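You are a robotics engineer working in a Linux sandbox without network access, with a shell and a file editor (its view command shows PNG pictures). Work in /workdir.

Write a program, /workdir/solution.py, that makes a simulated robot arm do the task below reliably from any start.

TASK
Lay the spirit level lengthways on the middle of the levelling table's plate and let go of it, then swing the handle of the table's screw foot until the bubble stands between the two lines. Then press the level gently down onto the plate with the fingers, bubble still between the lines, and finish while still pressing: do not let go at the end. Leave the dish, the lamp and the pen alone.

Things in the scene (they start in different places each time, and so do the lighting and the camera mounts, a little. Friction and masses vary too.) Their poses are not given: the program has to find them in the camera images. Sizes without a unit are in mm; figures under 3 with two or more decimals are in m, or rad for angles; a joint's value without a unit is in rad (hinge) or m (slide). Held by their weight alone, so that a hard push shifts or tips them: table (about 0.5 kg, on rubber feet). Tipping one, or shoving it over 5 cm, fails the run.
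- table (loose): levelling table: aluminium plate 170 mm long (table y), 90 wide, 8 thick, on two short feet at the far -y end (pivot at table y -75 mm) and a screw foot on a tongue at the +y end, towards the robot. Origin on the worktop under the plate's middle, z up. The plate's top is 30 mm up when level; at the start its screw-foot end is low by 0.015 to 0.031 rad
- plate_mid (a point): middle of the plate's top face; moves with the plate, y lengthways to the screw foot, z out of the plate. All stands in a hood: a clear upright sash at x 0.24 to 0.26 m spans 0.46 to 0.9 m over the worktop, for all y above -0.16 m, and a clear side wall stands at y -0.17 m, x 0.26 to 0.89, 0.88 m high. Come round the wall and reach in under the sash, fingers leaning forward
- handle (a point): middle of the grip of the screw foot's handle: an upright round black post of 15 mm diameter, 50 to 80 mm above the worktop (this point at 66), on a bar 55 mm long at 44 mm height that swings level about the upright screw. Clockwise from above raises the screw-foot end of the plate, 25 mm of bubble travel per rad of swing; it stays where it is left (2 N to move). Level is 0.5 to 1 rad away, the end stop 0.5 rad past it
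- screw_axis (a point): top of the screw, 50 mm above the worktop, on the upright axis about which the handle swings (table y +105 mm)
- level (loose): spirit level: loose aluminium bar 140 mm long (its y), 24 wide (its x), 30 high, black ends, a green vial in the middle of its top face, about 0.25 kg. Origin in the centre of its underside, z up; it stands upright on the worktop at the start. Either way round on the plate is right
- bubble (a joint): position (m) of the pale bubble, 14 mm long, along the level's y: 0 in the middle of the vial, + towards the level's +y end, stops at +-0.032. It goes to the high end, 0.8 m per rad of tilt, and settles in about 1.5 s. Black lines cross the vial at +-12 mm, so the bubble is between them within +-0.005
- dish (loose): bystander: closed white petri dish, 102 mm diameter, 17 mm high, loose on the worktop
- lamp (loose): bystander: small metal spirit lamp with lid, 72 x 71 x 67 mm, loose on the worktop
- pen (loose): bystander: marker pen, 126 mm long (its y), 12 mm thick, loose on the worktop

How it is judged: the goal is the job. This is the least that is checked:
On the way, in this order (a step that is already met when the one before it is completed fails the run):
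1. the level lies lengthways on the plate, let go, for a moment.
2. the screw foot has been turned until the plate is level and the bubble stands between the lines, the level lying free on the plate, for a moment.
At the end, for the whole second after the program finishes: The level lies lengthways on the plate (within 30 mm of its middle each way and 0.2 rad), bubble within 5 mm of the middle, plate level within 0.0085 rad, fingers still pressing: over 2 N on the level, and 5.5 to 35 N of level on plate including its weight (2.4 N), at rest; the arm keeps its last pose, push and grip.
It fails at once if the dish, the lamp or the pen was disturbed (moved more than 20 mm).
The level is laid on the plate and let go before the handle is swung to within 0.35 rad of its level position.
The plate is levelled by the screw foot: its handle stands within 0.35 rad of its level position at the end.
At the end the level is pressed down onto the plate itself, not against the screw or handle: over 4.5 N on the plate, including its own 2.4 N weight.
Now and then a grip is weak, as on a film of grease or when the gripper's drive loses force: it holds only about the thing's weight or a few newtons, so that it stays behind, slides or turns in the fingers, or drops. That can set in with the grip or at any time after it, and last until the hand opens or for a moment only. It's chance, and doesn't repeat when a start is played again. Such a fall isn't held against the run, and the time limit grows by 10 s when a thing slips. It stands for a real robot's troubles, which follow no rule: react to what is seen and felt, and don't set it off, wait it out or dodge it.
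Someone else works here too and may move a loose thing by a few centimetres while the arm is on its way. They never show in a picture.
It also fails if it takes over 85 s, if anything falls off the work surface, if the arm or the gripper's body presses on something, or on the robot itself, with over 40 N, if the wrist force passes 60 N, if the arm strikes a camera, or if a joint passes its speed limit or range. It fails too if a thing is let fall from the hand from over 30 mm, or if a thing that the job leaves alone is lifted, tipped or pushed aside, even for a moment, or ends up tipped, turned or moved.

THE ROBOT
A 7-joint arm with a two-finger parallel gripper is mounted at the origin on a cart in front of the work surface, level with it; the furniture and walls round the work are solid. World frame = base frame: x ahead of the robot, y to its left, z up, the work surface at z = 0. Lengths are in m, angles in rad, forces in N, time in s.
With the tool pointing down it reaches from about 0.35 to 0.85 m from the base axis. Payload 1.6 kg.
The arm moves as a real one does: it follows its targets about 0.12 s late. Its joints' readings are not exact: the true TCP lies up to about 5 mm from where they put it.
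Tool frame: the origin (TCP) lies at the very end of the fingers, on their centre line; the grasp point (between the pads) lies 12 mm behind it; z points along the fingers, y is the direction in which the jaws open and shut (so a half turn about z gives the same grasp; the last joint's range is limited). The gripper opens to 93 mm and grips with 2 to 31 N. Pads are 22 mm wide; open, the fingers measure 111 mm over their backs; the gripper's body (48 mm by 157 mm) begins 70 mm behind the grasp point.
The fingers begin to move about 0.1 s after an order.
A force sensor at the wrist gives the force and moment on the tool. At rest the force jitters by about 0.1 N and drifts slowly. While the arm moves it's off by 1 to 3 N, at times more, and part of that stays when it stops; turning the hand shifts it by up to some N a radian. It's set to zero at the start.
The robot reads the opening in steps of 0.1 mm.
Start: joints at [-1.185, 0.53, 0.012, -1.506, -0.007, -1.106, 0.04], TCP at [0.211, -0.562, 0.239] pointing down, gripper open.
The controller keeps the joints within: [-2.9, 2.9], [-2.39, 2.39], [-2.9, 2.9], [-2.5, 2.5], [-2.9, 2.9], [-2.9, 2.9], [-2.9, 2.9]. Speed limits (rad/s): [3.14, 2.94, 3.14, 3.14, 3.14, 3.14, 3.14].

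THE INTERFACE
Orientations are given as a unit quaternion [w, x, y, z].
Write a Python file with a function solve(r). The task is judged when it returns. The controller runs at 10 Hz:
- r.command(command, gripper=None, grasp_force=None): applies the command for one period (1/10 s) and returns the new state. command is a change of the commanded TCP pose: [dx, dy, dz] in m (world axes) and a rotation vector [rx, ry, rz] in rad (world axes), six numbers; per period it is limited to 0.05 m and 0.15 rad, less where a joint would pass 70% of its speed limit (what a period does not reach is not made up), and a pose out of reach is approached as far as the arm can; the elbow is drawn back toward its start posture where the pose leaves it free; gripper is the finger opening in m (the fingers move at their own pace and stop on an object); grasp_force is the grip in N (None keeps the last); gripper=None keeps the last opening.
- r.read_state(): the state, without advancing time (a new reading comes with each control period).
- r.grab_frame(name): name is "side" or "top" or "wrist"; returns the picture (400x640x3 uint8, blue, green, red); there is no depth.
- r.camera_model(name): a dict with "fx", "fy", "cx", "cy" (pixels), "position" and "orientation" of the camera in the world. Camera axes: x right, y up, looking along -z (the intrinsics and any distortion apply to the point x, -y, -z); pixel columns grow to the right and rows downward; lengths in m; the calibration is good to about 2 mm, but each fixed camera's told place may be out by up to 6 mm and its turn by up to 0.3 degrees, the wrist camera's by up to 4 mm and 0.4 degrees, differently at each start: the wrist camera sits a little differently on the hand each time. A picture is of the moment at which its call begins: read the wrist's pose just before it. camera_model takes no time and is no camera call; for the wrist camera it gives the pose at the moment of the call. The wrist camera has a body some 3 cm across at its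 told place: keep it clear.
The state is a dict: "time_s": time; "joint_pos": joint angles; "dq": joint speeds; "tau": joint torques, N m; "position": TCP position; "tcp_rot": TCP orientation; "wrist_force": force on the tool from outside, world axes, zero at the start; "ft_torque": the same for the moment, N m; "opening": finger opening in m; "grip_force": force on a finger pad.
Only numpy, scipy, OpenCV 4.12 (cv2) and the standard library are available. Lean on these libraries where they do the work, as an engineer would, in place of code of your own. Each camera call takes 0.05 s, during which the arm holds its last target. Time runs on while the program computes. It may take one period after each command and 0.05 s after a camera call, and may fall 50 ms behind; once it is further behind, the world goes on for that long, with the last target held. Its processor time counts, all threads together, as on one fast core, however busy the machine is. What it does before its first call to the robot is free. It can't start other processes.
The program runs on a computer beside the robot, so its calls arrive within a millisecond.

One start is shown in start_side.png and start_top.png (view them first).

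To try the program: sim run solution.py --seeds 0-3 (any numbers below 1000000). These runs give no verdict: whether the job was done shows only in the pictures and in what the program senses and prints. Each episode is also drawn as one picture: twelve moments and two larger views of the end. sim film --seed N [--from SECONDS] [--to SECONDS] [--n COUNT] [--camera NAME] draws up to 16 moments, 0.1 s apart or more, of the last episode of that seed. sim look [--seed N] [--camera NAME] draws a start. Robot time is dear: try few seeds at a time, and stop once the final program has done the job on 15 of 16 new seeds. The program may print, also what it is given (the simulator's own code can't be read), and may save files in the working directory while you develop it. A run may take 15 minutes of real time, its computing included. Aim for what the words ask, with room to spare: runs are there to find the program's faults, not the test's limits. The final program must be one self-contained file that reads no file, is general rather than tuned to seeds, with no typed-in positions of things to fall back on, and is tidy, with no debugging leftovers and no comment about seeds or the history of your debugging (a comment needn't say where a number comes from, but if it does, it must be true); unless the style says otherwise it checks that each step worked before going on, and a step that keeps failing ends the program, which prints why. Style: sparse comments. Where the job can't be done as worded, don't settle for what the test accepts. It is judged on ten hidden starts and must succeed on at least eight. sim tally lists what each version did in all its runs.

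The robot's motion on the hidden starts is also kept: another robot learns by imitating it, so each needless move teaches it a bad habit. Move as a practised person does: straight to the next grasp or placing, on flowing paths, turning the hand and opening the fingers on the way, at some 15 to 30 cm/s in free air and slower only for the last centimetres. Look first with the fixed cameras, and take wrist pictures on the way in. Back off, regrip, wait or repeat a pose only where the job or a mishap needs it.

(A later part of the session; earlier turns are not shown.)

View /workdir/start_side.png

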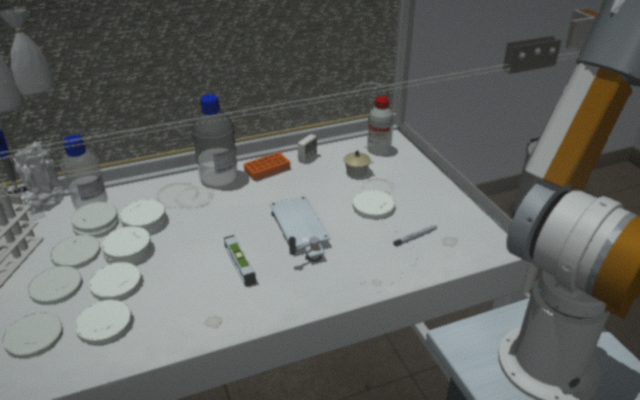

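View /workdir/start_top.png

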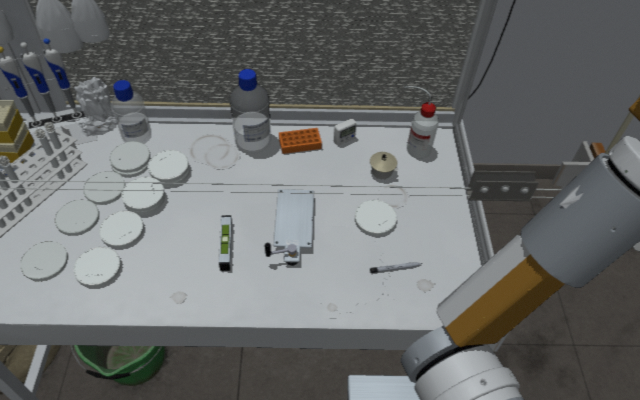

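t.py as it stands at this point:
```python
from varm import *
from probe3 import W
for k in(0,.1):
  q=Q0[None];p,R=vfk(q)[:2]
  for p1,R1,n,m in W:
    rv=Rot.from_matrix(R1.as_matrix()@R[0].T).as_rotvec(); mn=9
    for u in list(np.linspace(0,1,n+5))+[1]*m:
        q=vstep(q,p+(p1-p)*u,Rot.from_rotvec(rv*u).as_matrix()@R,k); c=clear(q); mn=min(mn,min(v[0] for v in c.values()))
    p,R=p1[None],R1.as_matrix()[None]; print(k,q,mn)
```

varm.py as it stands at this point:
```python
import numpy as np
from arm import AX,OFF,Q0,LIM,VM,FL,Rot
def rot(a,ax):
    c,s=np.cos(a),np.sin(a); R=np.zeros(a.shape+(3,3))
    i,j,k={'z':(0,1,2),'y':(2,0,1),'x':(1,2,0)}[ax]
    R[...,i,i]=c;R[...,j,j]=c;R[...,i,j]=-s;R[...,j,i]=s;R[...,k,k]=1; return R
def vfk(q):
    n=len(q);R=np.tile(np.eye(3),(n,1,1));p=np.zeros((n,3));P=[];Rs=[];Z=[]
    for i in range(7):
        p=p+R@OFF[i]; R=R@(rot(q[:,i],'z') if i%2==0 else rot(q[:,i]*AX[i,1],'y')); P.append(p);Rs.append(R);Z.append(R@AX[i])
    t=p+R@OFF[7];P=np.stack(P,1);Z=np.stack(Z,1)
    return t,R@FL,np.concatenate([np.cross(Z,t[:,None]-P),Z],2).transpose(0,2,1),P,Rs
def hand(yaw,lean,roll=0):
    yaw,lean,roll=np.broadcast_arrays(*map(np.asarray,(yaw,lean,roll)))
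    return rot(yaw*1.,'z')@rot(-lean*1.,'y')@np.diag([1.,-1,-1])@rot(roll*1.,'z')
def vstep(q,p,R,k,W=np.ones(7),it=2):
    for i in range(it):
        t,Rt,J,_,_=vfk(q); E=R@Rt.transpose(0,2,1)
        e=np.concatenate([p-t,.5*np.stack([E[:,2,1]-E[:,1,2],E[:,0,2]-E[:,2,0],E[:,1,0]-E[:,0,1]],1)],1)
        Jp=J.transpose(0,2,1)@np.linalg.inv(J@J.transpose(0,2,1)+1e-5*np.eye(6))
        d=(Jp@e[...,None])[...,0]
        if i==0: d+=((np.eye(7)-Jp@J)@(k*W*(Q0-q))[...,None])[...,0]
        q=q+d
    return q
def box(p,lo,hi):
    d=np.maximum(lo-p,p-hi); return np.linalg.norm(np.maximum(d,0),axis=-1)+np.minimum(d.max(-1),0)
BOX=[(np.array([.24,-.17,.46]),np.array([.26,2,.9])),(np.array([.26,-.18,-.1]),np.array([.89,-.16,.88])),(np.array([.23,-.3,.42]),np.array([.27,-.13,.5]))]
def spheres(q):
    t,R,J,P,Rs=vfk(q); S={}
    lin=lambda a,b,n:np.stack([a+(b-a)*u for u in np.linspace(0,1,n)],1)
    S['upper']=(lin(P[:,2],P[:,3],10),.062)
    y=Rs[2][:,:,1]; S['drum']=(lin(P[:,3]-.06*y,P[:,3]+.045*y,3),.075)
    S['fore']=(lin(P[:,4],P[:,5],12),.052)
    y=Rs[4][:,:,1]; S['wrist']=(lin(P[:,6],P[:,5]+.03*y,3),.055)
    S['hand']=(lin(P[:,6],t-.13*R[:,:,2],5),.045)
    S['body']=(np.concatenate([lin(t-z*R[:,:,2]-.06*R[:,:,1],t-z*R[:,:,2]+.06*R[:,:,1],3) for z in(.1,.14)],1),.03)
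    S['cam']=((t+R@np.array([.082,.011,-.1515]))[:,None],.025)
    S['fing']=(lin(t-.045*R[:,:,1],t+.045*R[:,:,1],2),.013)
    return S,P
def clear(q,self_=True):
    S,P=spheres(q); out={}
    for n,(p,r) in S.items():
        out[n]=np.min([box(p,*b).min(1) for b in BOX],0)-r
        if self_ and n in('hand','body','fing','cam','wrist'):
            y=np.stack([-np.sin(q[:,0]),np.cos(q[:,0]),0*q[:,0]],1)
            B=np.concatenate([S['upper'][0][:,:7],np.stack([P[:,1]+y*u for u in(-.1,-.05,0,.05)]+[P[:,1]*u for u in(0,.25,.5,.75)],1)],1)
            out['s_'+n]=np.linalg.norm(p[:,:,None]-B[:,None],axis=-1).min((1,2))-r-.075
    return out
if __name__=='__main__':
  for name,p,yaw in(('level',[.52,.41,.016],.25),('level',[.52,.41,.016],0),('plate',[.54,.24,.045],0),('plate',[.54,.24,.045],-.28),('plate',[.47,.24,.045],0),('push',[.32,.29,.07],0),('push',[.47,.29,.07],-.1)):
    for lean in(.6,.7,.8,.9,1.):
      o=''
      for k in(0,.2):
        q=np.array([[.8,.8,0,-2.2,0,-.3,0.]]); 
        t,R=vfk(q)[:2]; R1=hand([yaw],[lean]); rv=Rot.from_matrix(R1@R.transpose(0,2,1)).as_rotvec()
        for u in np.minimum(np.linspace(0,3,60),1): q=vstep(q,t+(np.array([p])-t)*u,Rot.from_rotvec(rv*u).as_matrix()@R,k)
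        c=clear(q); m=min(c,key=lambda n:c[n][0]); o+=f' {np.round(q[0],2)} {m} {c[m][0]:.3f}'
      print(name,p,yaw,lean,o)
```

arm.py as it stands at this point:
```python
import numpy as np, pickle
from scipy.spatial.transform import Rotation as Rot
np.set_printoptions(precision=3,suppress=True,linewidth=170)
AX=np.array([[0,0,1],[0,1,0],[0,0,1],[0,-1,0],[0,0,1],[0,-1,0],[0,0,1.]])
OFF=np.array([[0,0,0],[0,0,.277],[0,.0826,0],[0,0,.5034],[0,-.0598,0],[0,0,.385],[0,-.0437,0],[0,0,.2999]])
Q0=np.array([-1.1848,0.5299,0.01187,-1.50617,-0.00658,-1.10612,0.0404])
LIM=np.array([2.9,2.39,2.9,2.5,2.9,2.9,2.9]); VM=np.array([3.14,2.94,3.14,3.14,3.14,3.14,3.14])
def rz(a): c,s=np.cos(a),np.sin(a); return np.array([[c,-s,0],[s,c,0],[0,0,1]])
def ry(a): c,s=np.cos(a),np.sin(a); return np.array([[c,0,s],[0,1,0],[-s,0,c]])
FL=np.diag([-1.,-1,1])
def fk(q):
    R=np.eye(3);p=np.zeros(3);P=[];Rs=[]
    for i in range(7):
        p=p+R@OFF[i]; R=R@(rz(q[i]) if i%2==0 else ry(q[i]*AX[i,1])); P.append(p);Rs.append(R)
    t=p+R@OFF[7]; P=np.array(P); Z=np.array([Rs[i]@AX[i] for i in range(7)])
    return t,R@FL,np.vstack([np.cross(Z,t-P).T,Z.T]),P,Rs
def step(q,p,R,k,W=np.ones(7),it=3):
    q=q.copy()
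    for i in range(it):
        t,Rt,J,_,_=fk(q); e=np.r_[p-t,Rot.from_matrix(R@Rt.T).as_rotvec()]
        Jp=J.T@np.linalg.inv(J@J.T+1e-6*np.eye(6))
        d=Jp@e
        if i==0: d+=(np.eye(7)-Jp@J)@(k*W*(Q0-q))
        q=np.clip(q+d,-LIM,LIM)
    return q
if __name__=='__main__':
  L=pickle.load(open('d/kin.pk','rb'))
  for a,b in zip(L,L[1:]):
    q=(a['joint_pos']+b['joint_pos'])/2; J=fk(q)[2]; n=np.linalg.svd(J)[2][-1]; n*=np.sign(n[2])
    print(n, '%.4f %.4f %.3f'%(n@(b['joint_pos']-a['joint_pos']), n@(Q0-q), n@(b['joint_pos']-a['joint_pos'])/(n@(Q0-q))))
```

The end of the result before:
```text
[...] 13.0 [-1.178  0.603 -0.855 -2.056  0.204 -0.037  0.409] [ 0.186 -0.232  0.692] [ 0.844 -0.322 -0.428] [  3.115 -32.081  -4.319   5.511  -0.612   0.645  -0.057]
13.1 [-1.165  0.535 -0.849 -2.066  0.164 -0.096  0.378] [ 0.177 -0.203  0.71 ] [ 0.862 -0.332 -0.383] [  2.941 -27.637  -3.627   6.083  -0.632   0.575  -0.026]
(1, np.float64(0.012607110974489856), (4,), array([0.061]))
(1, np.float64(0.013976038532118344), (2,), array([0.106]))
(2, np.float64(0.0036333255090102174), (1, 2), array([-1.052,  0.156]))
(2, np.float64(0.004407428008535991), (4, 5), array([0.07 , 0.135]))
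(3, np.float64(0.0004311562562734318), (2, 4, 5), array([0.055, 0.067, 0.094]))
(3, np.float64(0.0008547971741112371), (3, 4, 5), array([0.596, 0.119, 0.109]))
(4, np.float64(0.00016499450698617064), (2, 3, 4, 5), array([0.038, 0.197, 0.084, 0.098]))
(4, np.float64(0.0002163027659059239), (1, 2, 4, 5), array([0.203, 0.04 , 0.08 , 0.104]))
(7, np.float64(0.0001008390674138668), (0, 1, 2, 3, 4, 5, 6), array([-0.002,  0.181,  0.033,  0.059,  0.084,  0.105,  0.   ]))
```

```bash
cd /workdir; cat > t3.py <<'E'
from arm import *
from scipy.optimize import least_squares
def step(q,p,R,K,W,it=3):
    for i in range(it):
        t,Rt,J,_,_=fk(q); e=np.r_[p-t,Rot.from_matrix(R@Rt.T).as_rotvec()]
        Jp=(W[:,None]*J.T)@np.linalg.inv(J@(W[:,None]*J.T)+1e-6*np.eye(6))
        q=q+Jp@e+(np.eye(7)-Jp@J)@(K*(Q0-q))/it
    return q
def simu(L,K,W):
    q=Q0.copy();p,R=fk(q)[:2];Q=[q]
    for s in L[1:]:
        c=np.array(s['cmd'],float);p=p+c[:3];R=Rot.from_rotvec(c[3:]).as_matrix()@R;q=step(q,p,R,K,W);Q.append(q)
    Q=np.array(Q);t=np.arange(len(Q));return np.stack([np.interp(t-1.2,t,Q[:,j]) for j in range(7)],1)-np.array([s['joint_pos'] for s in L])
Ls=[pickle.load(open(f,'rb')) for f in('d/kin.pk','d/kin2.pk')]
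for name,f,x0 in(('uni',lambda x:(x[0]*np.array([0,1,1,1,1,1,0.]),np.ones(7)),[.07]),('K',lambda x:(x,np.ones(7)),[0,.07,.07,.07,.07,.07,0])):
    r=least_squares(lambda x:np.concatenate([simu(L,*f(x)).ravel() for L in Ls]),x0,max_nfev=8); print(name,r.x,r.fun.std(),abs(r.fun).max())
    if name=='uni': print(simu(Ls[1],*f(r.x))[::8])
E
python3 t3.py
```

```text
uni [0.066] 0.012581703063125078 0.043234023927117185
[[ 0.    -0.    -0.    -0.     0.     0.    -0.   ]
 [ 0.003  0.001  0.004 -0.001 -0.002  0.     0.002]
 [-0.003 -0.001  0.012 -0.001 -0.006 -0.     0.004]
 [-0.01  -0.003  0.016 -0.004 -0.01   0.001  0.007]
 [-0.012 -0.004  0.018 -0.005 -0.011  0.001 -0.   ]
 [-0.015 -0.006  0.026 -0.005 -0.016  0.002  0.007]
 [-0.022 -0.009  0.037 -0.009 -0.023  0.004  0.018]
 [-0.024 -0.009  0.039 -0.01  -0.023  0.004  0.018]
 [-0.022 -0.006  0.031 -0.003 -0.019 -0.011  0.022]
 [ 0.006  0.004 -0.012  0.    -0.017  0.006  0.021]
 [ 0.012  0.005 -0.018 -0.    -0.023  0.005  0.027]
 [ 0.012  0.005 -0.017  0.    -0.033  0.005  0.033]
 [ 0.008  0.006 -0.01  -0.002 -0.039  0.004  0.04 ]
 [ 0.002  0.003 -0.002 -0.003 -0.023  0.001  0.025]
 [-0.001 -0.     0.001 -0.001 -0.004  0.001  0.004]
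 [-0.001 -0.001  0.001 -0.     0.006 -0.    -0.007]
 [-0.002  0.004  0.001  0.002  0.015  0.004 -0.009]]
K [-0.007  0.029  0.03   0.034  0.063  0.115 -0.006] 0.004283721523690442 0.04356141549520087
```

```bash
cd /workdir; cat > t.py <<'E'
from varm import *
import pickle
K=np.array([0,.03,.03,.034,.063,.115,0])
def rep(q):
    t,R,J,P,Rs=vfk(q); E=P[0,3]
    # nearest sash point, in link-3 frame
    c=np.clip(E,[.24,-.16,.46],[.26,2,.9]); print(q[0],E,'sash in link frame',Rs[2][0].T@(c-E),np.linalg.norm(c-E))
rep(Q0[None])
q=Q0[None]; p,Rt=vfk(q)[:2]; i=0
for c,n in (([-.012,.012,0,0,0,0],8),([0,0,-.005,-.05,0,.05],10),([-.01,0,.01,0,.06,0],8)):
    for _ in range(n):
        p=p+c[:3]; Rt=Rot.from_rotvec(c[3:]).as_matrix()@Rt; q=vstep(q,p,Rt,1,K); i+=1
        if 17<i<24: print(i,end=' ');rep(q)
L=pickle.load(open('d/kin2.pk','rb'));a,b=L[-2]['joint_pos'],L[-1]['joint_pos']
for u in(0,.5,.8): rep((b+(b-a)*u)[None])
for s in pickle.load(open('d/kin.pk','rb'))[:8:2]: rep(s['joint_pos'][None])
E
python3 t.py; sim film --seed 0 --from 13 --to 13.2 --n 2 --camera top
```

```text
[-1.185  0.53   0.012 -1.506 -0.007 -1.106  0.04 ] [ 0.172 -0.205  0.711] sash in link frame [-0.013  0.08  -0.008] 0.08107072527636623
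18 [-1.23   0.239 -0.05  -2.296 -0.062 -0.112 -0.515] [ 0.118 -0.085  0.766] sash in link frame [0.034 0.117 0.01 ] 0.12227024261142623
19 [-1.071  0.251 -0.216 -2.26  -0.125 -0.161 -0.463] [ 0.132 -0.07   0.765] sash in link frame [0.028 0.103 0.013] 0.10750963913522854
20 [-0.94   0.265 -0.351 -2.23  -0.19  -0.206 -0.409] [ 0.144 -0.058  0.763] sash in link frame [0.025 0.091 0.015] 0.09556046593674636
21 [-0.832  0.279 -0.46  -2.205 -0.253 -0.251 -0.36 ] [ 0.154 -0.047  0.761] sash in link frame [0.022 0.081 0.016] 0.08567810197849571
22 [-0.742  0.292 -0.549 -2.184 -0.31  -0.294 -0.318] [ 0.163 -0.037  0.759] sash in link frame [0.019 0.073 0.016] 0.07723460302223983
23 [-0.667  0.306 -0.624 -2.165 -0.363 -0.337 -0.284] [ 0.17  -0.029  0.757] sash in link frame [0.017 0.066 0.017] 0.0697424941911384
[-1.165  0.535 -0.849 -2.066  0.164 -0.096  0.378] [ 0.177 -0.203  0.71 ] sash in link frame [-0.065  0.04  -0.008] 0.0762809551107897
[-1.159  0.501 -0.846 -2.07   0.143 -0.126  0.363] [ 0.173 -0.189  0.718] sash in link frame [-0.054  0.049  0.   ] 0.07327359325749408
[-1.155  0.481 -0.844 -2.073  0.131 -0.144  0.353] [ 0.17  -0.18   0.723] sash in link frame [-0.048  0.055  0.005] 0.07310438894678277
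[-1.185  0.53   0.012 -1.506 -0.007 -1.106  0.04 ] [ 0.172 -0.205  0.711] sash in link frame [-0.013  0.08  -0.008] 0.08107289842679496
[-1.192  0.508  0.004 -1.548 -0.002 -1.087  0.021] [ 0.167 -0.197  0.717] sash in link frame [-0.006  0.081 -0.004] 0.08165220160835628
[-1.213  0.453 -0.017 -1.638  0.008 -1.051 -0.021] [ 0.154 -0.177  0.73 ] sash in link frame [0.011 0.086 0.006] 0.0872486348841518
[-1.236  0.402 -0.037 -1.722  0.017 -1.018 -0.069] [ 0.143 -0.159  0.74 ] sash in link frame [0.026 0.093 0.013] 0.09723382462710206
picture: /workdir/pics/part_0_0.png
```

```bash
cd /workdir; python3 - <<'E'
import re
s=open('varm.py').read()
s=s.replace("S['upper']=(lin(P[:,2],P[:,3],10),.062)","S['upper']=(lin(P[:,2],P[:,3],10),.066)")
s=s.replace("S['drum']=(lin(P[:,3]-.06*y,P[:,3]+.045*y,3),.075)","S['drum']=(lin(P[:,3]-.06*y,P[:,3],3),.078)")
s=s.replace("BOX=[(np.array([.24,-.17,.46])","K=np.array([0,.03,.03,.034,.063,.115,0])\nBOX=[(np.array([.24,-.16,.46])")
s=s[:s.index("if __name__")]
open('varm.py','w').write(s)
E
cat > t.py <<'E'
from varm import *
for name,p,yaw in(('level',[.52,.41,.016],.27),('level',[.49,.44,.016],0.1),('plate',[.54,.24,.045],0),('plate',[.54,.24,.045],-.28),('plate',[.47,.24,.045],0),('plate',[.5,.26,.045],-.14),('push',[.32,.29,.07],0),('push',[.47,.29,.07],-.1)):
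    for lean in(.6,.7,.8,.9,1.,1.1,1.2):
        o=''
        q=np.array([[.8,.8,0,-2.2,0,-.3,0.]]); 
        t,R=vfk(q)[:2]; R1=hand([yaw],[lean]); rv=Rot.from_matrix(R1@R.transpose(0,2,1)).as_rotvec()
        for i,u in enumerate(np.minimum(np.linspace(0,10,200),1)):
          q=vstep(q,t+(np.array([p])-t)*u,Rot.from_rotvec(rv*u).as_matrix()@R,1,K)
          if i in(25,199):
            c=clear(q); m=min(c,key=lambda n:c[n][0]); o+=f' {np.round(q[0],2)} {m} {c[m][0]:.3f}'
        print(name,p,yaw,lean,o)
E
python3 t.py
```

```text
level [0.52, 0.41, 0.016] 0.27 0.6  [ 1.11  0.94 -0.41 -1.85  0.33  0.1   0.33] fore -0.030 [ 1.11  0.95 -0.42 -1.85  0.26  0.11  0.41] fore -0.028
level [0.52, 0.41, 0.016] 0.27 0.7  [ 1.15  0.98 -0.43 -1.89  0.38  0.25  0.33] fore -0.013 [ 1.18  1.   -0.47 -1.9   0.27  0.25  0.47] fore -0.005
level [0.52, 0.41, 0.016] 0.27 0.8  [ 1.19  1.02 -0.45 -1.93  0.43  0.4   0.35] fore 0.007 [ 1.25  1.07 -0.53 -1.94  0.28  0.39  0.56] fore 0.026
level [0.52, 0.41, 0.016] 0.27 0.9  [ 1.24  1.08 -0.47 -1.96  0.47  0.54  0.39] fore 0.032 [ 1.33  1.17 -0.62 -1.96  0.29  0.52  0.68] fore 0.068
level [0.52, 0.41, 0.016] 0.27 1.0  [ 1.29  1.15 -0.5  -1.98  0.51  0.67  0.44] fore 0.059 [ 1.42  1.3  -0.72 -1.97  0.31  0.62  0.83] fore 0.123
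level [0.52, 0.41, 0.016] 0.27 1.1  [ 1.34  1.24 -0.55 -1.98  0.56  0.77  0.51] drum 0.087 [ 1.52  1.48 -0.84 -1.97  0.34  0.68  1.02] fore 0.193
level [0.52, 0.41, 0.016] 0.27 1.2  [ 1.4   1.35 -0.6  -1.97  0.63  0.86  0.57] drum 0.116 [ 1.61  1.68 -0.97 -1.96  0.38  0.69  1.23] s_wrist 0.231
level [0.49, 0.44, 0.016] 0.1 0.6  [ 1.34  1.06 -0.61 -1.76  0.37 -0.07  0.64] fore 0.030 [ 1.33  1.05 -0.59 -1.78  0.21 -0.05  0.79] fore 0.031
level [0.49, 0.44, 0.016] 0.1 0.7  [ 1.41  1.12 -0.67 -1.78  0.45  0.03  0.64] fore 0.065 [ 1.42  1.13 -0.67 -1.81  0.26  0.05  0.84] fore 0.070
level [0.49, 0.44, 0.016] 0.1 0.8  [ 1.48  1.19 -0.73 -1.81  0.53  0.12  0.65] fore 0.102 [ 1.5   1.22 -0.75 -1.83  0.29  0.14  0.92] fore 0.113
level [0.49, 0.44, 0.016] 0.1 0.9  [ 1.54  1.28 -0.78 -1.82  0.61  0.2   0.66] fore 0.140 [ 1.57  1.33 -0.83 -1.84  0.32  0.21  1.02] fore 0.160
level [0.49, 0.44, 0.016] 0.1 1.0  [ 1.6   1.37 -0.83 -1.82  0.7   0.26  0.69] fore 0.181 [ 1.64  1.46 -0.92 -1.85  0.34  0.26  1.13] fore 0.210
level [0.49, 0.44, 0.016] 0.1 1.1  [ 1.65  1.47 -0.88 -1.82  0.8   0.31  0.71] fore 0.225 [ 1.71  1.6  -1.   -1.85  0.36  0.28  1.27] s_wrist 0.250
level [0.49, 0.44, 0.016] 0.1 1.2  [ 1.71  1.59 -0.94 -1.8   0.92  0.32  0.71] s_wrist 0.250 [ 1.77  1.76 -1.09 -1.84  0.38  0.27  1.42] s_wrist 0.251
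plate [0.54, 0.24, 0.045] 0 0.6  [ 0.92  0.84 -0.43 -2.03  0.37  0.17  0.32] fore -0.058 [ 0.94  0.85 -0.45 -2.04  0.27  0.17  0.43] fore -0.061
plate [0.54, 0.24, 0.045] 0 0.7  [ 0.97  0.88 -0.45 -2.08  0.41  0.32  0.34] fore -0.053 [ 1.01  0.91 -0.5  -2.08  0.28  0.32  0.5 ] fore -0.045
plate [0.54, 0.24, 0.045] 0 0.8  [ 1.02  0.94 -0.47 -2.11  0.44  0.47  0.39] fore -0.041 [ 1.09  0.99 -0.57 -2.12  0.28  0.46  0.6 ] fore -0.025
plate [0.54, 0.24, 0.045] 0 0.9  [ 1.07  1.01 -0.49 -2.14  0.47  0.61  0.45] fore -0.021 [ 1.17  1.11 -0.65 -2.15  0.3   0.59  0.73] fore 0.013
plate [0.54, 0.24, 0.045] 0 1.0  [ 1.13  1.1  -0.53 -2.16  0.51  0.74  0.53] fore 0.003 [ 1.27  1.26 -0.74 -2.16  0.31  0.69  0.88] drum 0.059
plate [0.54, 0.24, 0.045] 0 1.1  [ 1.2   1.22 -0.58 -2.16  0.56  0.84  0.62] drum 0.025 [ 1.36  1.44 -0.84 -2.16  0.34  0.75  1.07] drum 0.116
plate [0.54, 0.24, 0.045] 0 1.2  [ 1.27  1.34 -0.64 -2.15  0.63  0.9   0.71] drum 0.056 [ 1.45  1.65 -0.95 -2.15  0.38  0.76  1.29] s_wrist 0.194
plate [0.54, 0.24, 0.045] -0.28 0.6  [ 1.13  0.99 -0.67 -1.9   0.43 -0.06  0.66] fore -0.037 [ 1.12  0.98 -0.65 -1.93  0.23 -0.03  0.86] fore -0.036
plate [0.54, 0.24, 0.045] -0.28 0.7  [ 1.21  1.06 -0.73 -1.93  0.49  0.03  0.68] fore -0.008 [ 1.21  1.07 -0.73 -1.95  0.26  0.06  0.92] fore -0.003
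plate [0.54, 0.24, 0.045] -0.28 0.8  [ 1.28  1.14 -0.78 -1.95  0.56  0.11  0.7 ] fore 0.025 [ 1.29  1.17 -0.8  -1.98  0.3   0.13  1.  ] fore 0.037
plate [0.54, 0.24, 0.045] -0.28 0.9  [ 1.34  1.24 -0.83 -1.96  0.63  0.18  0.74] fore 0.065 [ 1.37  1.29 -0.87 -1.99  0.32  0.19  1.09] fore 0.084
plate [0.54, 0.24, 0.045] -0.28 1.0  [ 1.4   1.34 -0.88 -1.96  0.71  0.23  0.77] fore 0.109 [ 1.44  1.42 -0.94 -2.    0.34  0.23  1.21] fore 0.139
plate [0.54, 0.24, 0.045] -0.28 1.1  [ 1.46  1.46 -0.93 -1.96  0.79  0.25  0.81] fore 0.159 [ 1.51  1.56 -1.01 -2.    0.36  0.24  1.33] fore 0.197
plate [0.54, 0.24, 0.045] -0.28 1.2  [ 1.52  1.59 -0.99 -1.94  0.89  0.25  0.84] fore 0.214 [ 1.56  1.71 -1.07 -1.99  0.37  0.23  1.46] s_wrist 0.227
plate [0.47, 0.24, 0.045] 0 0.6  [ 1.05  0.81 -0.44 -2.17  0.41  0.25  0.38] fore -0.032 [ 1.08  0.84 -0.49 -2.18  0.28  0.26  0.53] fore -0.023
plate [0.47, 0.24, 0.045] 0 0.7  [ 1.1   0.87 -0.46 -2.21  0.45  0.4   0.42] fore -0.008 [ 1.16  0.92 -0.55 -2.22  0.29  0.4   0.62] fore 0.006
plate [0.47, 0.24, 0.045] 0 0.8  [ 1.16  0.94 -0.49 -2.25  0.48  0.54  0.48] fore 0.015 [ 1.26  1.02 -0.61 -2.25  0.3   0.53  0.74] fore 0.040
plate [0.47, 0.24, 0.045] 0 0.9  [ 1.23  1.04 -0.52 -2.27  0.52  0.67  0.56] fore 0.042 [ 1.35  1.16 -0.69 -2.27  0.31  0.64  0.88] fore 0.084
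plate [0.47, 0.24, 0.045] 0 1.0  [ 1.31  1.15 -0.57 -2.28  0.56  0.77  0.66] fore 0.076 [ 1.45  1.33 -0.77 -2.28  0.34  0.71  1.05] fore 0.143
plate [0.47, 0.24, 0.045] 0 1.1  [ 1.39  1.28 -0.62 -2.28  0.62  0.84  0.77] drum 0.109 [ 1.54  1.52 -0.86 -2.28  0.36  0.75  1.24] s_wrist 0.151
plate [0.47, 0.24, 0.045] 0 1.2  [ 1.47  1.42 -0.68 -2.26  0.7   0.87  0.88] drum 0.159 [ 1.64  1.72 -0.94 -2.27  0.39  0.73  1.44] s_wrist 0.149
plate [0.5, 0.26, 0.045] -0.14 0.6  [ 1.16  0.92 -0.6  -2.01  0.44  0.06  0.55] fore -0.023 [ 1.17  0.93 -0.61 -2.03  0.27  0.07  0.73] fore -0.019
plate [0.5, 0.26, 0.045] -0.14 0.7  [ 1.23  0.99 -0.64 -2.04  0.5   0.17  0.57] fore 0.004 [ 1.26  1.01 -0.68 -2.06  0.3   0.18  0.8 ] fore 0.014
plate [0.5, 0.26, 0.045] -0.14 0.8  [ 1.3   1.06 -0.68 -2.07  0.56  0.27  0.61] fore 0.036 [ 1.34  1.12 -0.74 -2.09  0.32  0.27  0.9 ] fore 0.055
plate [0.5, 0.26, 0.045] -0.14 0.9  [ 1.36  1.15 -0.72 -2.08  0.61  0.36  0.66] fore 0.072 [ 1.43  1.24 -0.81 -2.1   0.34  0.35  1.01] fore 0.102
plate [0.5, 0.26, 0.045] -0.14 1.0  [ 1.43  1.25 -0.76 -2.09  0.67  0.43  0.72] fore 0.112 [ 1.5   1.38 -0.88 -2.11  0.36  0.4   1.14] fore 0.157
plate [0.5, 0.26, 0.045] -0.14 1.1  [ 1.5   1.37 -0.8  -2.08  0.74  0.47  0.78] fore 0.159 [ 1.58  1.54 -0.95 -2.11  0.38  0.42  1.28] s_wrist 0.207
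plate [0.5, 0.26, 0.045] -0.14 1.2  [ 1.56  1.5  -0.85 -2.07  0.83  0.48  0.84] s_wrist 0.206 [ 1.65  1.7  -1.02 -2.1   0.4   0.4   1.43] s_wrist 0.209
push [0.32, 0.29, 0.07] 0 0.6  [ 1.64  0.85 -0.69 -2.27  0.55  0.11  0.65] wrist 0.113 [ 1.66  0.87 -0.71 -2.3   0.3   0.13  0.91] wrist 0.113
push [0.32, 0.29, 0.07] 0 0.7  [ 1.72  0.93 -0.72 -2.3   0.62  0.2   0.68] wrist 0.142 [ 1.75  0.98 -0.76 -2.32  0.32  0.21  1.01] wrist 0.142
push [0.32, 0.29, 0.07] 0 0.8  [ 1.79  1.03 -0.74 -2.31  0.68  0.27  0.73] s_wrist 0.138 [ 1.85  1.1  -0.81 -2.34  0.34  0.27  1.11] s_wrist 0.133
push [0.32, 0.29, 0.07] 0 0.9  [ 1.87  1.13 -0.77 -2.32  0.74  0.33  0.79] s_wrist 0.132 [ 1.93  1.24 -0.85 -2.35  0.36  0.31  1.23] s_wrist 0.126
push [0.32, 0.29, 0.07] 0 1.0  [ 1.94  1.25 -0.8  -2.31  0.8   0.35  0.85] s_wrist 0.129 [ 2.01  1.39 -0.89 -2.35  0.37  0.33  1.36] s_wrist 0.123
push [0.32, 0.29, 0.07] 0 1.1  [ 2.01  1.39 -0.83 -2.3   0.88  0.35  0.9 ] s_wrist 0.130 [ 2.09  1.54 -0.93 -2.34  0.38  0.32  1.49] s_wrist 0.123
push [0.32, 0.29, 0.07] 0 1.2  [ 2.09  1.52 -0.87 -2.27  0.97  0.32  0.93] s_wrist 0.134 [ 2.16  1.69 -0.96 -2.33  0.38  0.28  1.61] s_wrist 0.128
push [0.47, 0.29, 0.07] -0.1 0.6  [ 1.29  0.9  -0.67 -2.02  0.42 -0.    0.6 ] fore 0.002 [ 1.29  0.9  -0.66 -2.04  0.25  0.01  0.77] fore 0.006
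push [0.47, 0.29, 0.07] -0.1 0.7  [ 1.37  0.96 -0.72 -2.05  0.49  0.1   0.61] fore 0.033 [ 1.38  0.98 -0.73 -2.07  0.29  0.12  0.83] fore 0.040
push [0.47, 0.29, 0.07] -0.1 0.8  [ 1.43  1.04 -0.75 -2.07  0.56  0.2   0.64] fore 0.065 [ 1.46  1.08 -0.79 -2.1   0.31  0.21  0.91] fore 0.079
push [0.47, 0.29, 0.07] -0.1 0.9  [ 1.5   1.13 -0.79 -2.09  0.62  0.28  0.67] fore 0.100 [ 1.54  1.2  -0.85 -2.12  0.34  0.28  1.02] fore 0.122
push [0.47, 0.29, 0.07] -0.1 1.0  [ 1.56  1.23 -0.82 -2.1   0.69  0.35  0.72] fore 0.138 [ 1.61  1.34 -0.91 -2.13  0.36  0.33  1.14] fore 0.169
push [0.47, 0.29, 0.07] -0.1 1.1  [ 1.61  1.35 -0.86 -2.1   0.76  0.39  0.77] fore 0.181 [ 1.68  1.49 -0.98 -2.13  0.37  0.36  1.27] s_wrist 0.201
push [0.47, 0.29, 0.07] -0.1 1.2  [ 1.67  1.47 -0.91 -2.09  0.84  0.41  0.82] s_wrist 0.201 [ 1.74  1.65 -1.04 -2.12  0.39  0.35  1.4 ] s_wrist 0.200
```

```bash
cd /workdir; cat > opt.py <<'E'
import sys
from varm import *
from scipy.interpolate import BSpline
np.set_printoptions(precision=3,suppress=True,linewidth=170)
S0=np.array([.2106,-.5615,.2383,-1.212,0,0])
GOALS=[np.array(g) for g in([.52,.42,.016,.27,.87,0],[.47,.46,.016,0,.85,0])]
N=56; NC=5
def basis(n):
    k=np.r_[[0]*3,np.linspace(0,1,n-2),[1]*3]; return BSpline.design_matrix(np.linspace(0,1,300),k,3).toarray()
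def traj(C):
    D=np.einsum('uk,nkd->nud',basis(C.shape[1]),C); d=np.diff(D,axis=1)
    ds=np.sqrt((d[...,:3]**2).sum(-1)+.27**2*(d[...,3:]**2).sum(-1)); s=np.concatenate([ds[:,:1]*0,ds.cumsum(1)],1)
    v=np.minimum(1,np.minimum(np.arange(1,N+1)/5,np.arange(N,0,-1)/9)); u=v.cumsum()/v.sum()
    return np.array([[np.interp(u*si[-1],si,Di[:,j]) for j in range(6)] for si,Di in zip(s,D)]).transpose(0,2,1),s[:,-1]
def run(X,g,Kv=K,verbose=False):
    n=len(X); pre=g+np.array([-.06*np.cos(g[3]),-.06*np.sin(g[3]),.08,0,0,0])
    C=np.concatenate([np.tile(S0,(n,1,1)),X.reshape(n,-1,6),np.tile(pre,(n,1,1)),np.tile(g,(n,1,1))],1)
    T,ln=traj(C); q=np.tile(Q0,(n,1)); cost=ln*1.+.6*(np.diff(C,2,axis=1)**2*[1,1,1,.07,.07,.07]).sum((1,2))+.3*(C[...,5]**2).sum(1)
    for i in range(N):
        q1=vstep(q,T[:,i,:3],hand(T[:,i,3],T[:,i,4],T[:,i,5]),1,Kv); v=(abs(q1-q)*10/VM).max(1); q=q1
        c=clear(q); m=np.min(list(c.values()),0); want=min(.05,.004+.004*i)
        cost+=sum(150*np.maximum(want-x,0)**2 for x in c.values())+10*np.maximum(v-.5,0)**2+20*(np.maximum(abs(q)-LIM+.07,0)**2).sum(1)
        if i<N-14: cost+=100*np.maximum(.15-T[:,i,2],0)**2
        if verbose and i%2==0: k=min(c,key=lambda k:c[k][0]); print(i,T[0,i],q[0],k,'%.3f v%.2f'%(m[0],v[0]))
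    if verbose: print('len',ln)
    return cost
if __name__=='__main__':
    rng=np.random.default_rng(int(sys.argv[1]))
    mu=np.array([[.1,-.45,.27,-1.3,.1,0],[.1,-.2,.29,-1.,.2,0],[.22,0,.27,0,.2,0],[.2,.2,.26,.6,.4,0],[.3,.38,.2,.4,.8,0]]).ravel()
    Cv=np.diag(np.tile([.04,.04,.04,.3,.2,.2],NC)**2)
    for it in range(110):
        X=rng.multivariate_normal(mu,Cv,160); c=np.nan_to_num(sum(run(X,g) for g in GOALS),nan=1e9); e=X[np.argsort(c)[:25]]
        Cv=.75*Cv+.25*(e-mu).T@(e-mu)/len(e); mu=e.mean(0)
    print('cost',np.sort(c)[0]); print(mu.reshape(-1,6).round(3).tolist()); run(mu[None],GOALS[0],verbose=True)
E
for i in 1 2 3; do OMP_NUM_THREADS=1 python3 opt.py $i > o$i.txt & done; time wait; cat o1.txt; head -2 o2.txt o3.txt
```

```text
cost 2.899581823224295
[[0.112, -0.399, 0.289, -0.888, 0.278, -0.036], [0.142, -0.163, 0.338, -0.655, 0.476, -0.025], [0.202, 0.074, 0.37, -0.453, 0.666, -0.032], [0.219, 0.231, 0.295, -0.26, 0.912, -0.016], [0.309, 0.337, 0.179, -0.057, 0.95, 0.001]]
0 [ 0.208 -0.558  0.24  -1.204  0.007 -0.001] [-1.185  0.517  0.01  -1.525 -0.006 -1.093  0.03 ] drum 0.002 v0.06
2 [ 0.197 -0.537  0.246 -1.165  0.04  -0.005] [-1.186  0.455  0.003 -1.613 -0.001 -1.033 -0.023] drum 0.004 v0.17
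4 [ 0.177 -0.5    0.257 -1.095  0.1   -0.012] [-1.191  0.344 -0.007 -1.759  0.016 -0.939 -0.122] drum 0.022 v0.25
6 [ 0.159 -0.457  0.269 -1.02   0.164 -0.019] [-1.198  0.22  -0.016 -1.902  0.046 -0.858 -0.239] drum 0.045 v0.22
8 [ 0.145 -0.411  0.281 -0.948  0.226 -0.024] [-1.2    0.095 -0.028 -2.026  0.09  -0.805 -0.36 ] body 0.044 v0.21
10 [ 0.136 -0.364  0.293 -0.88   0.285 -0.028] [-1.187 -0.034 -0.047 -2.131  0.137 -0.781 -0.468] body 0.044 v0.22
12 [ 0.132 -0.314  0.305 -0.817  0.339 -0.03 ] [-1.154 -0.168 -0.065 -2.219  0.17  -0.785 -0.535] body 0.051 v0.23
14 [ 0.133 -0.264  0.316 -0.76   0.388 -0.03 ] [-1.112 -0.313 -0.058 -2.293  0.185 -0.811 -0.545] body 0.055 v0.25
16 [ 0.139 -0.213  0.326 -0.709  0.433 -0.03 ] [-1.076 -0.465 -0.013 -2.353  0.199 -0.858 -0.51 ] body 0.055 v0.26
18 [ 0.148 -0.162  0.335 -0.661  0.475 -0.029] [-1.045 -0.62   0.06  -2.396  0.23  -0.922 -0.454] cam 0.059 v0.26
20 [ 0.158 -0.11   0.343 -0.614  0.518 -0.028] [-1.016 -0.772  0.149 -2.421  0.281 -0.996 -0.391] cam 0.057 v0.26
22 [ 0.169 -0.059  0.35  -0.567  0.561 -0.029] [-0.985 -0.915  0.247 -2.43   0.351 -1.069 -0.323] body 0.059 v0.24
24 [ 0.18  -0.008  0.354 -0.52   0.607 -0.029] [-0.954 -1.047  0.35  -2.428  0.433 -1.132 -0.252] body 0.054 v0.22
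26 [ 0.191  0.043  0.354 -0.472  0.657 -0.029] [-0.921 -1.169  0.453 -2.42   0.526 -1.177 -0.181] s_fing 0.052 v0.21
28 [ 0.201  0.093  0.347 -0.421  0.714 -0.027] [-0.887 -1.288  0.555 -2.414  0.627 -1.2   -0.113] s_fing 0.051 v0.20
30 [ 0.21   0.142  0.333 -0.367  0.775 -0.024] [-0.851 -1.407  0.66  -2.415  0.737 -1.203 -0.049] s_body 0.048 v0.20
32 [ 0.219  0.187  0.311 -0.31   0.834 -0.02 ] [-0.82  -1.519  0.77  -2.419  0.862 -1.187  0.005] s_body 0.052 v0.20
34 [ 0.233  0.228  0.284 -0.251  0.883 -0.015] [-0.801 -1.618  0.889 -2.424  1.002 -1.155  0.042] cam 0.049 v0.23
36 [ 0.254  0.265  0.253 -0.189  0.914 -0.01 ] [-0.8   -1.691  1.013 -2.426  1.161 -1.109  0.046] cam 0.050 v0.26
38 [ 0.281  0.296  0.222 -0.122  0.927 -0.006] [-0.822 -1.736  1.132 -2.423  1.335 -1.055  0.002] cam 0.062 v0.28
40 [ 0.314  0.324  0.192 -0.049  0.927 -0.003] [-0.868 -1.757  1.236 -2.414  1.523 -1.007 -0.096] cam 0.087 v0.30
42 [ 0.35   0.347  0.164  0.03   0.918 -0.001] [-0.94  -1.768  1.317 -2.397  1.718 -0.989 -0.239] wrist 0.101 v0.31
44 [ 0.389  0.368  0.138  0.108  0.905 -0.001] [-1.03  -1.789  1.374 -2.368  1.902 -1.011 -0.388] wrist 0.083 v0.28
46 [ 0.428  0.386  0.109  0.179  0.89  -0.   ] [-1.122 -1.826  1.421 -2.324  2.061 -1.051 -0.504] wrist 0.083 v0.24
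48 [0.464 0.401 0.078 0.232 0.879 0.   ] [-1.199 -1.872  1.464 -2.267  2.187 -1.078 -0.572] wrist 0.105 v0.18
50 [0.491 0.411 0.051 0.259 0.873 0.   ] [-1.247 -1.911  1.501 -2.215  2.269 -1.077 -0.597] wrist 0.130 v0.11
52 [0.509 0.417 0.031 0.268 0.87  0.   ] [-1.274 -1.94   1.529 -2.176  2.318 -1.062 -0.601] wrist 0.153 v0.07
54 [0.518 0.419 0.018 0.27  0.87  0.   ] [-1.285 -1.954  1.546 -2.153  2.342 -1.048 -0.599] wrist 0.166 v0.03
len [1.389]
==> o2.txt <==
cost 2.8996139896687163
[[0.111, -0.399, 0.289, -0.889, 0.279, -0.036], [0.142, -0.163, 0.339, -0.658, 0.476, -0.024], [0.202, 0.074, 0.371, -0.455, 0.669, -0.032], [0.22, 0.232, 0.294, -0.261, 0.913, -0.016], [0.309, 0.337, 0.179, -0.058, 0.95, 0.0]]

==> o3.txt <==
cost 2.899598939240261
[[0.112, -0.399, 0.289, -0.889, 0.277, -0.036], [0.142, -0.163, 0.338, -0.652, 0.474, -0.025], [0.202, 0.074, 0.37, -0.45, 0.665, -0.032], [0.219, 0.232, 0.295, -0.259, 0.911, -0.016], [0.308, 0.337, 0.179, -0.057, 0.949, -0.001]]

real	1m7.826s
user	3m21.065s
sys	0m0.134s
```

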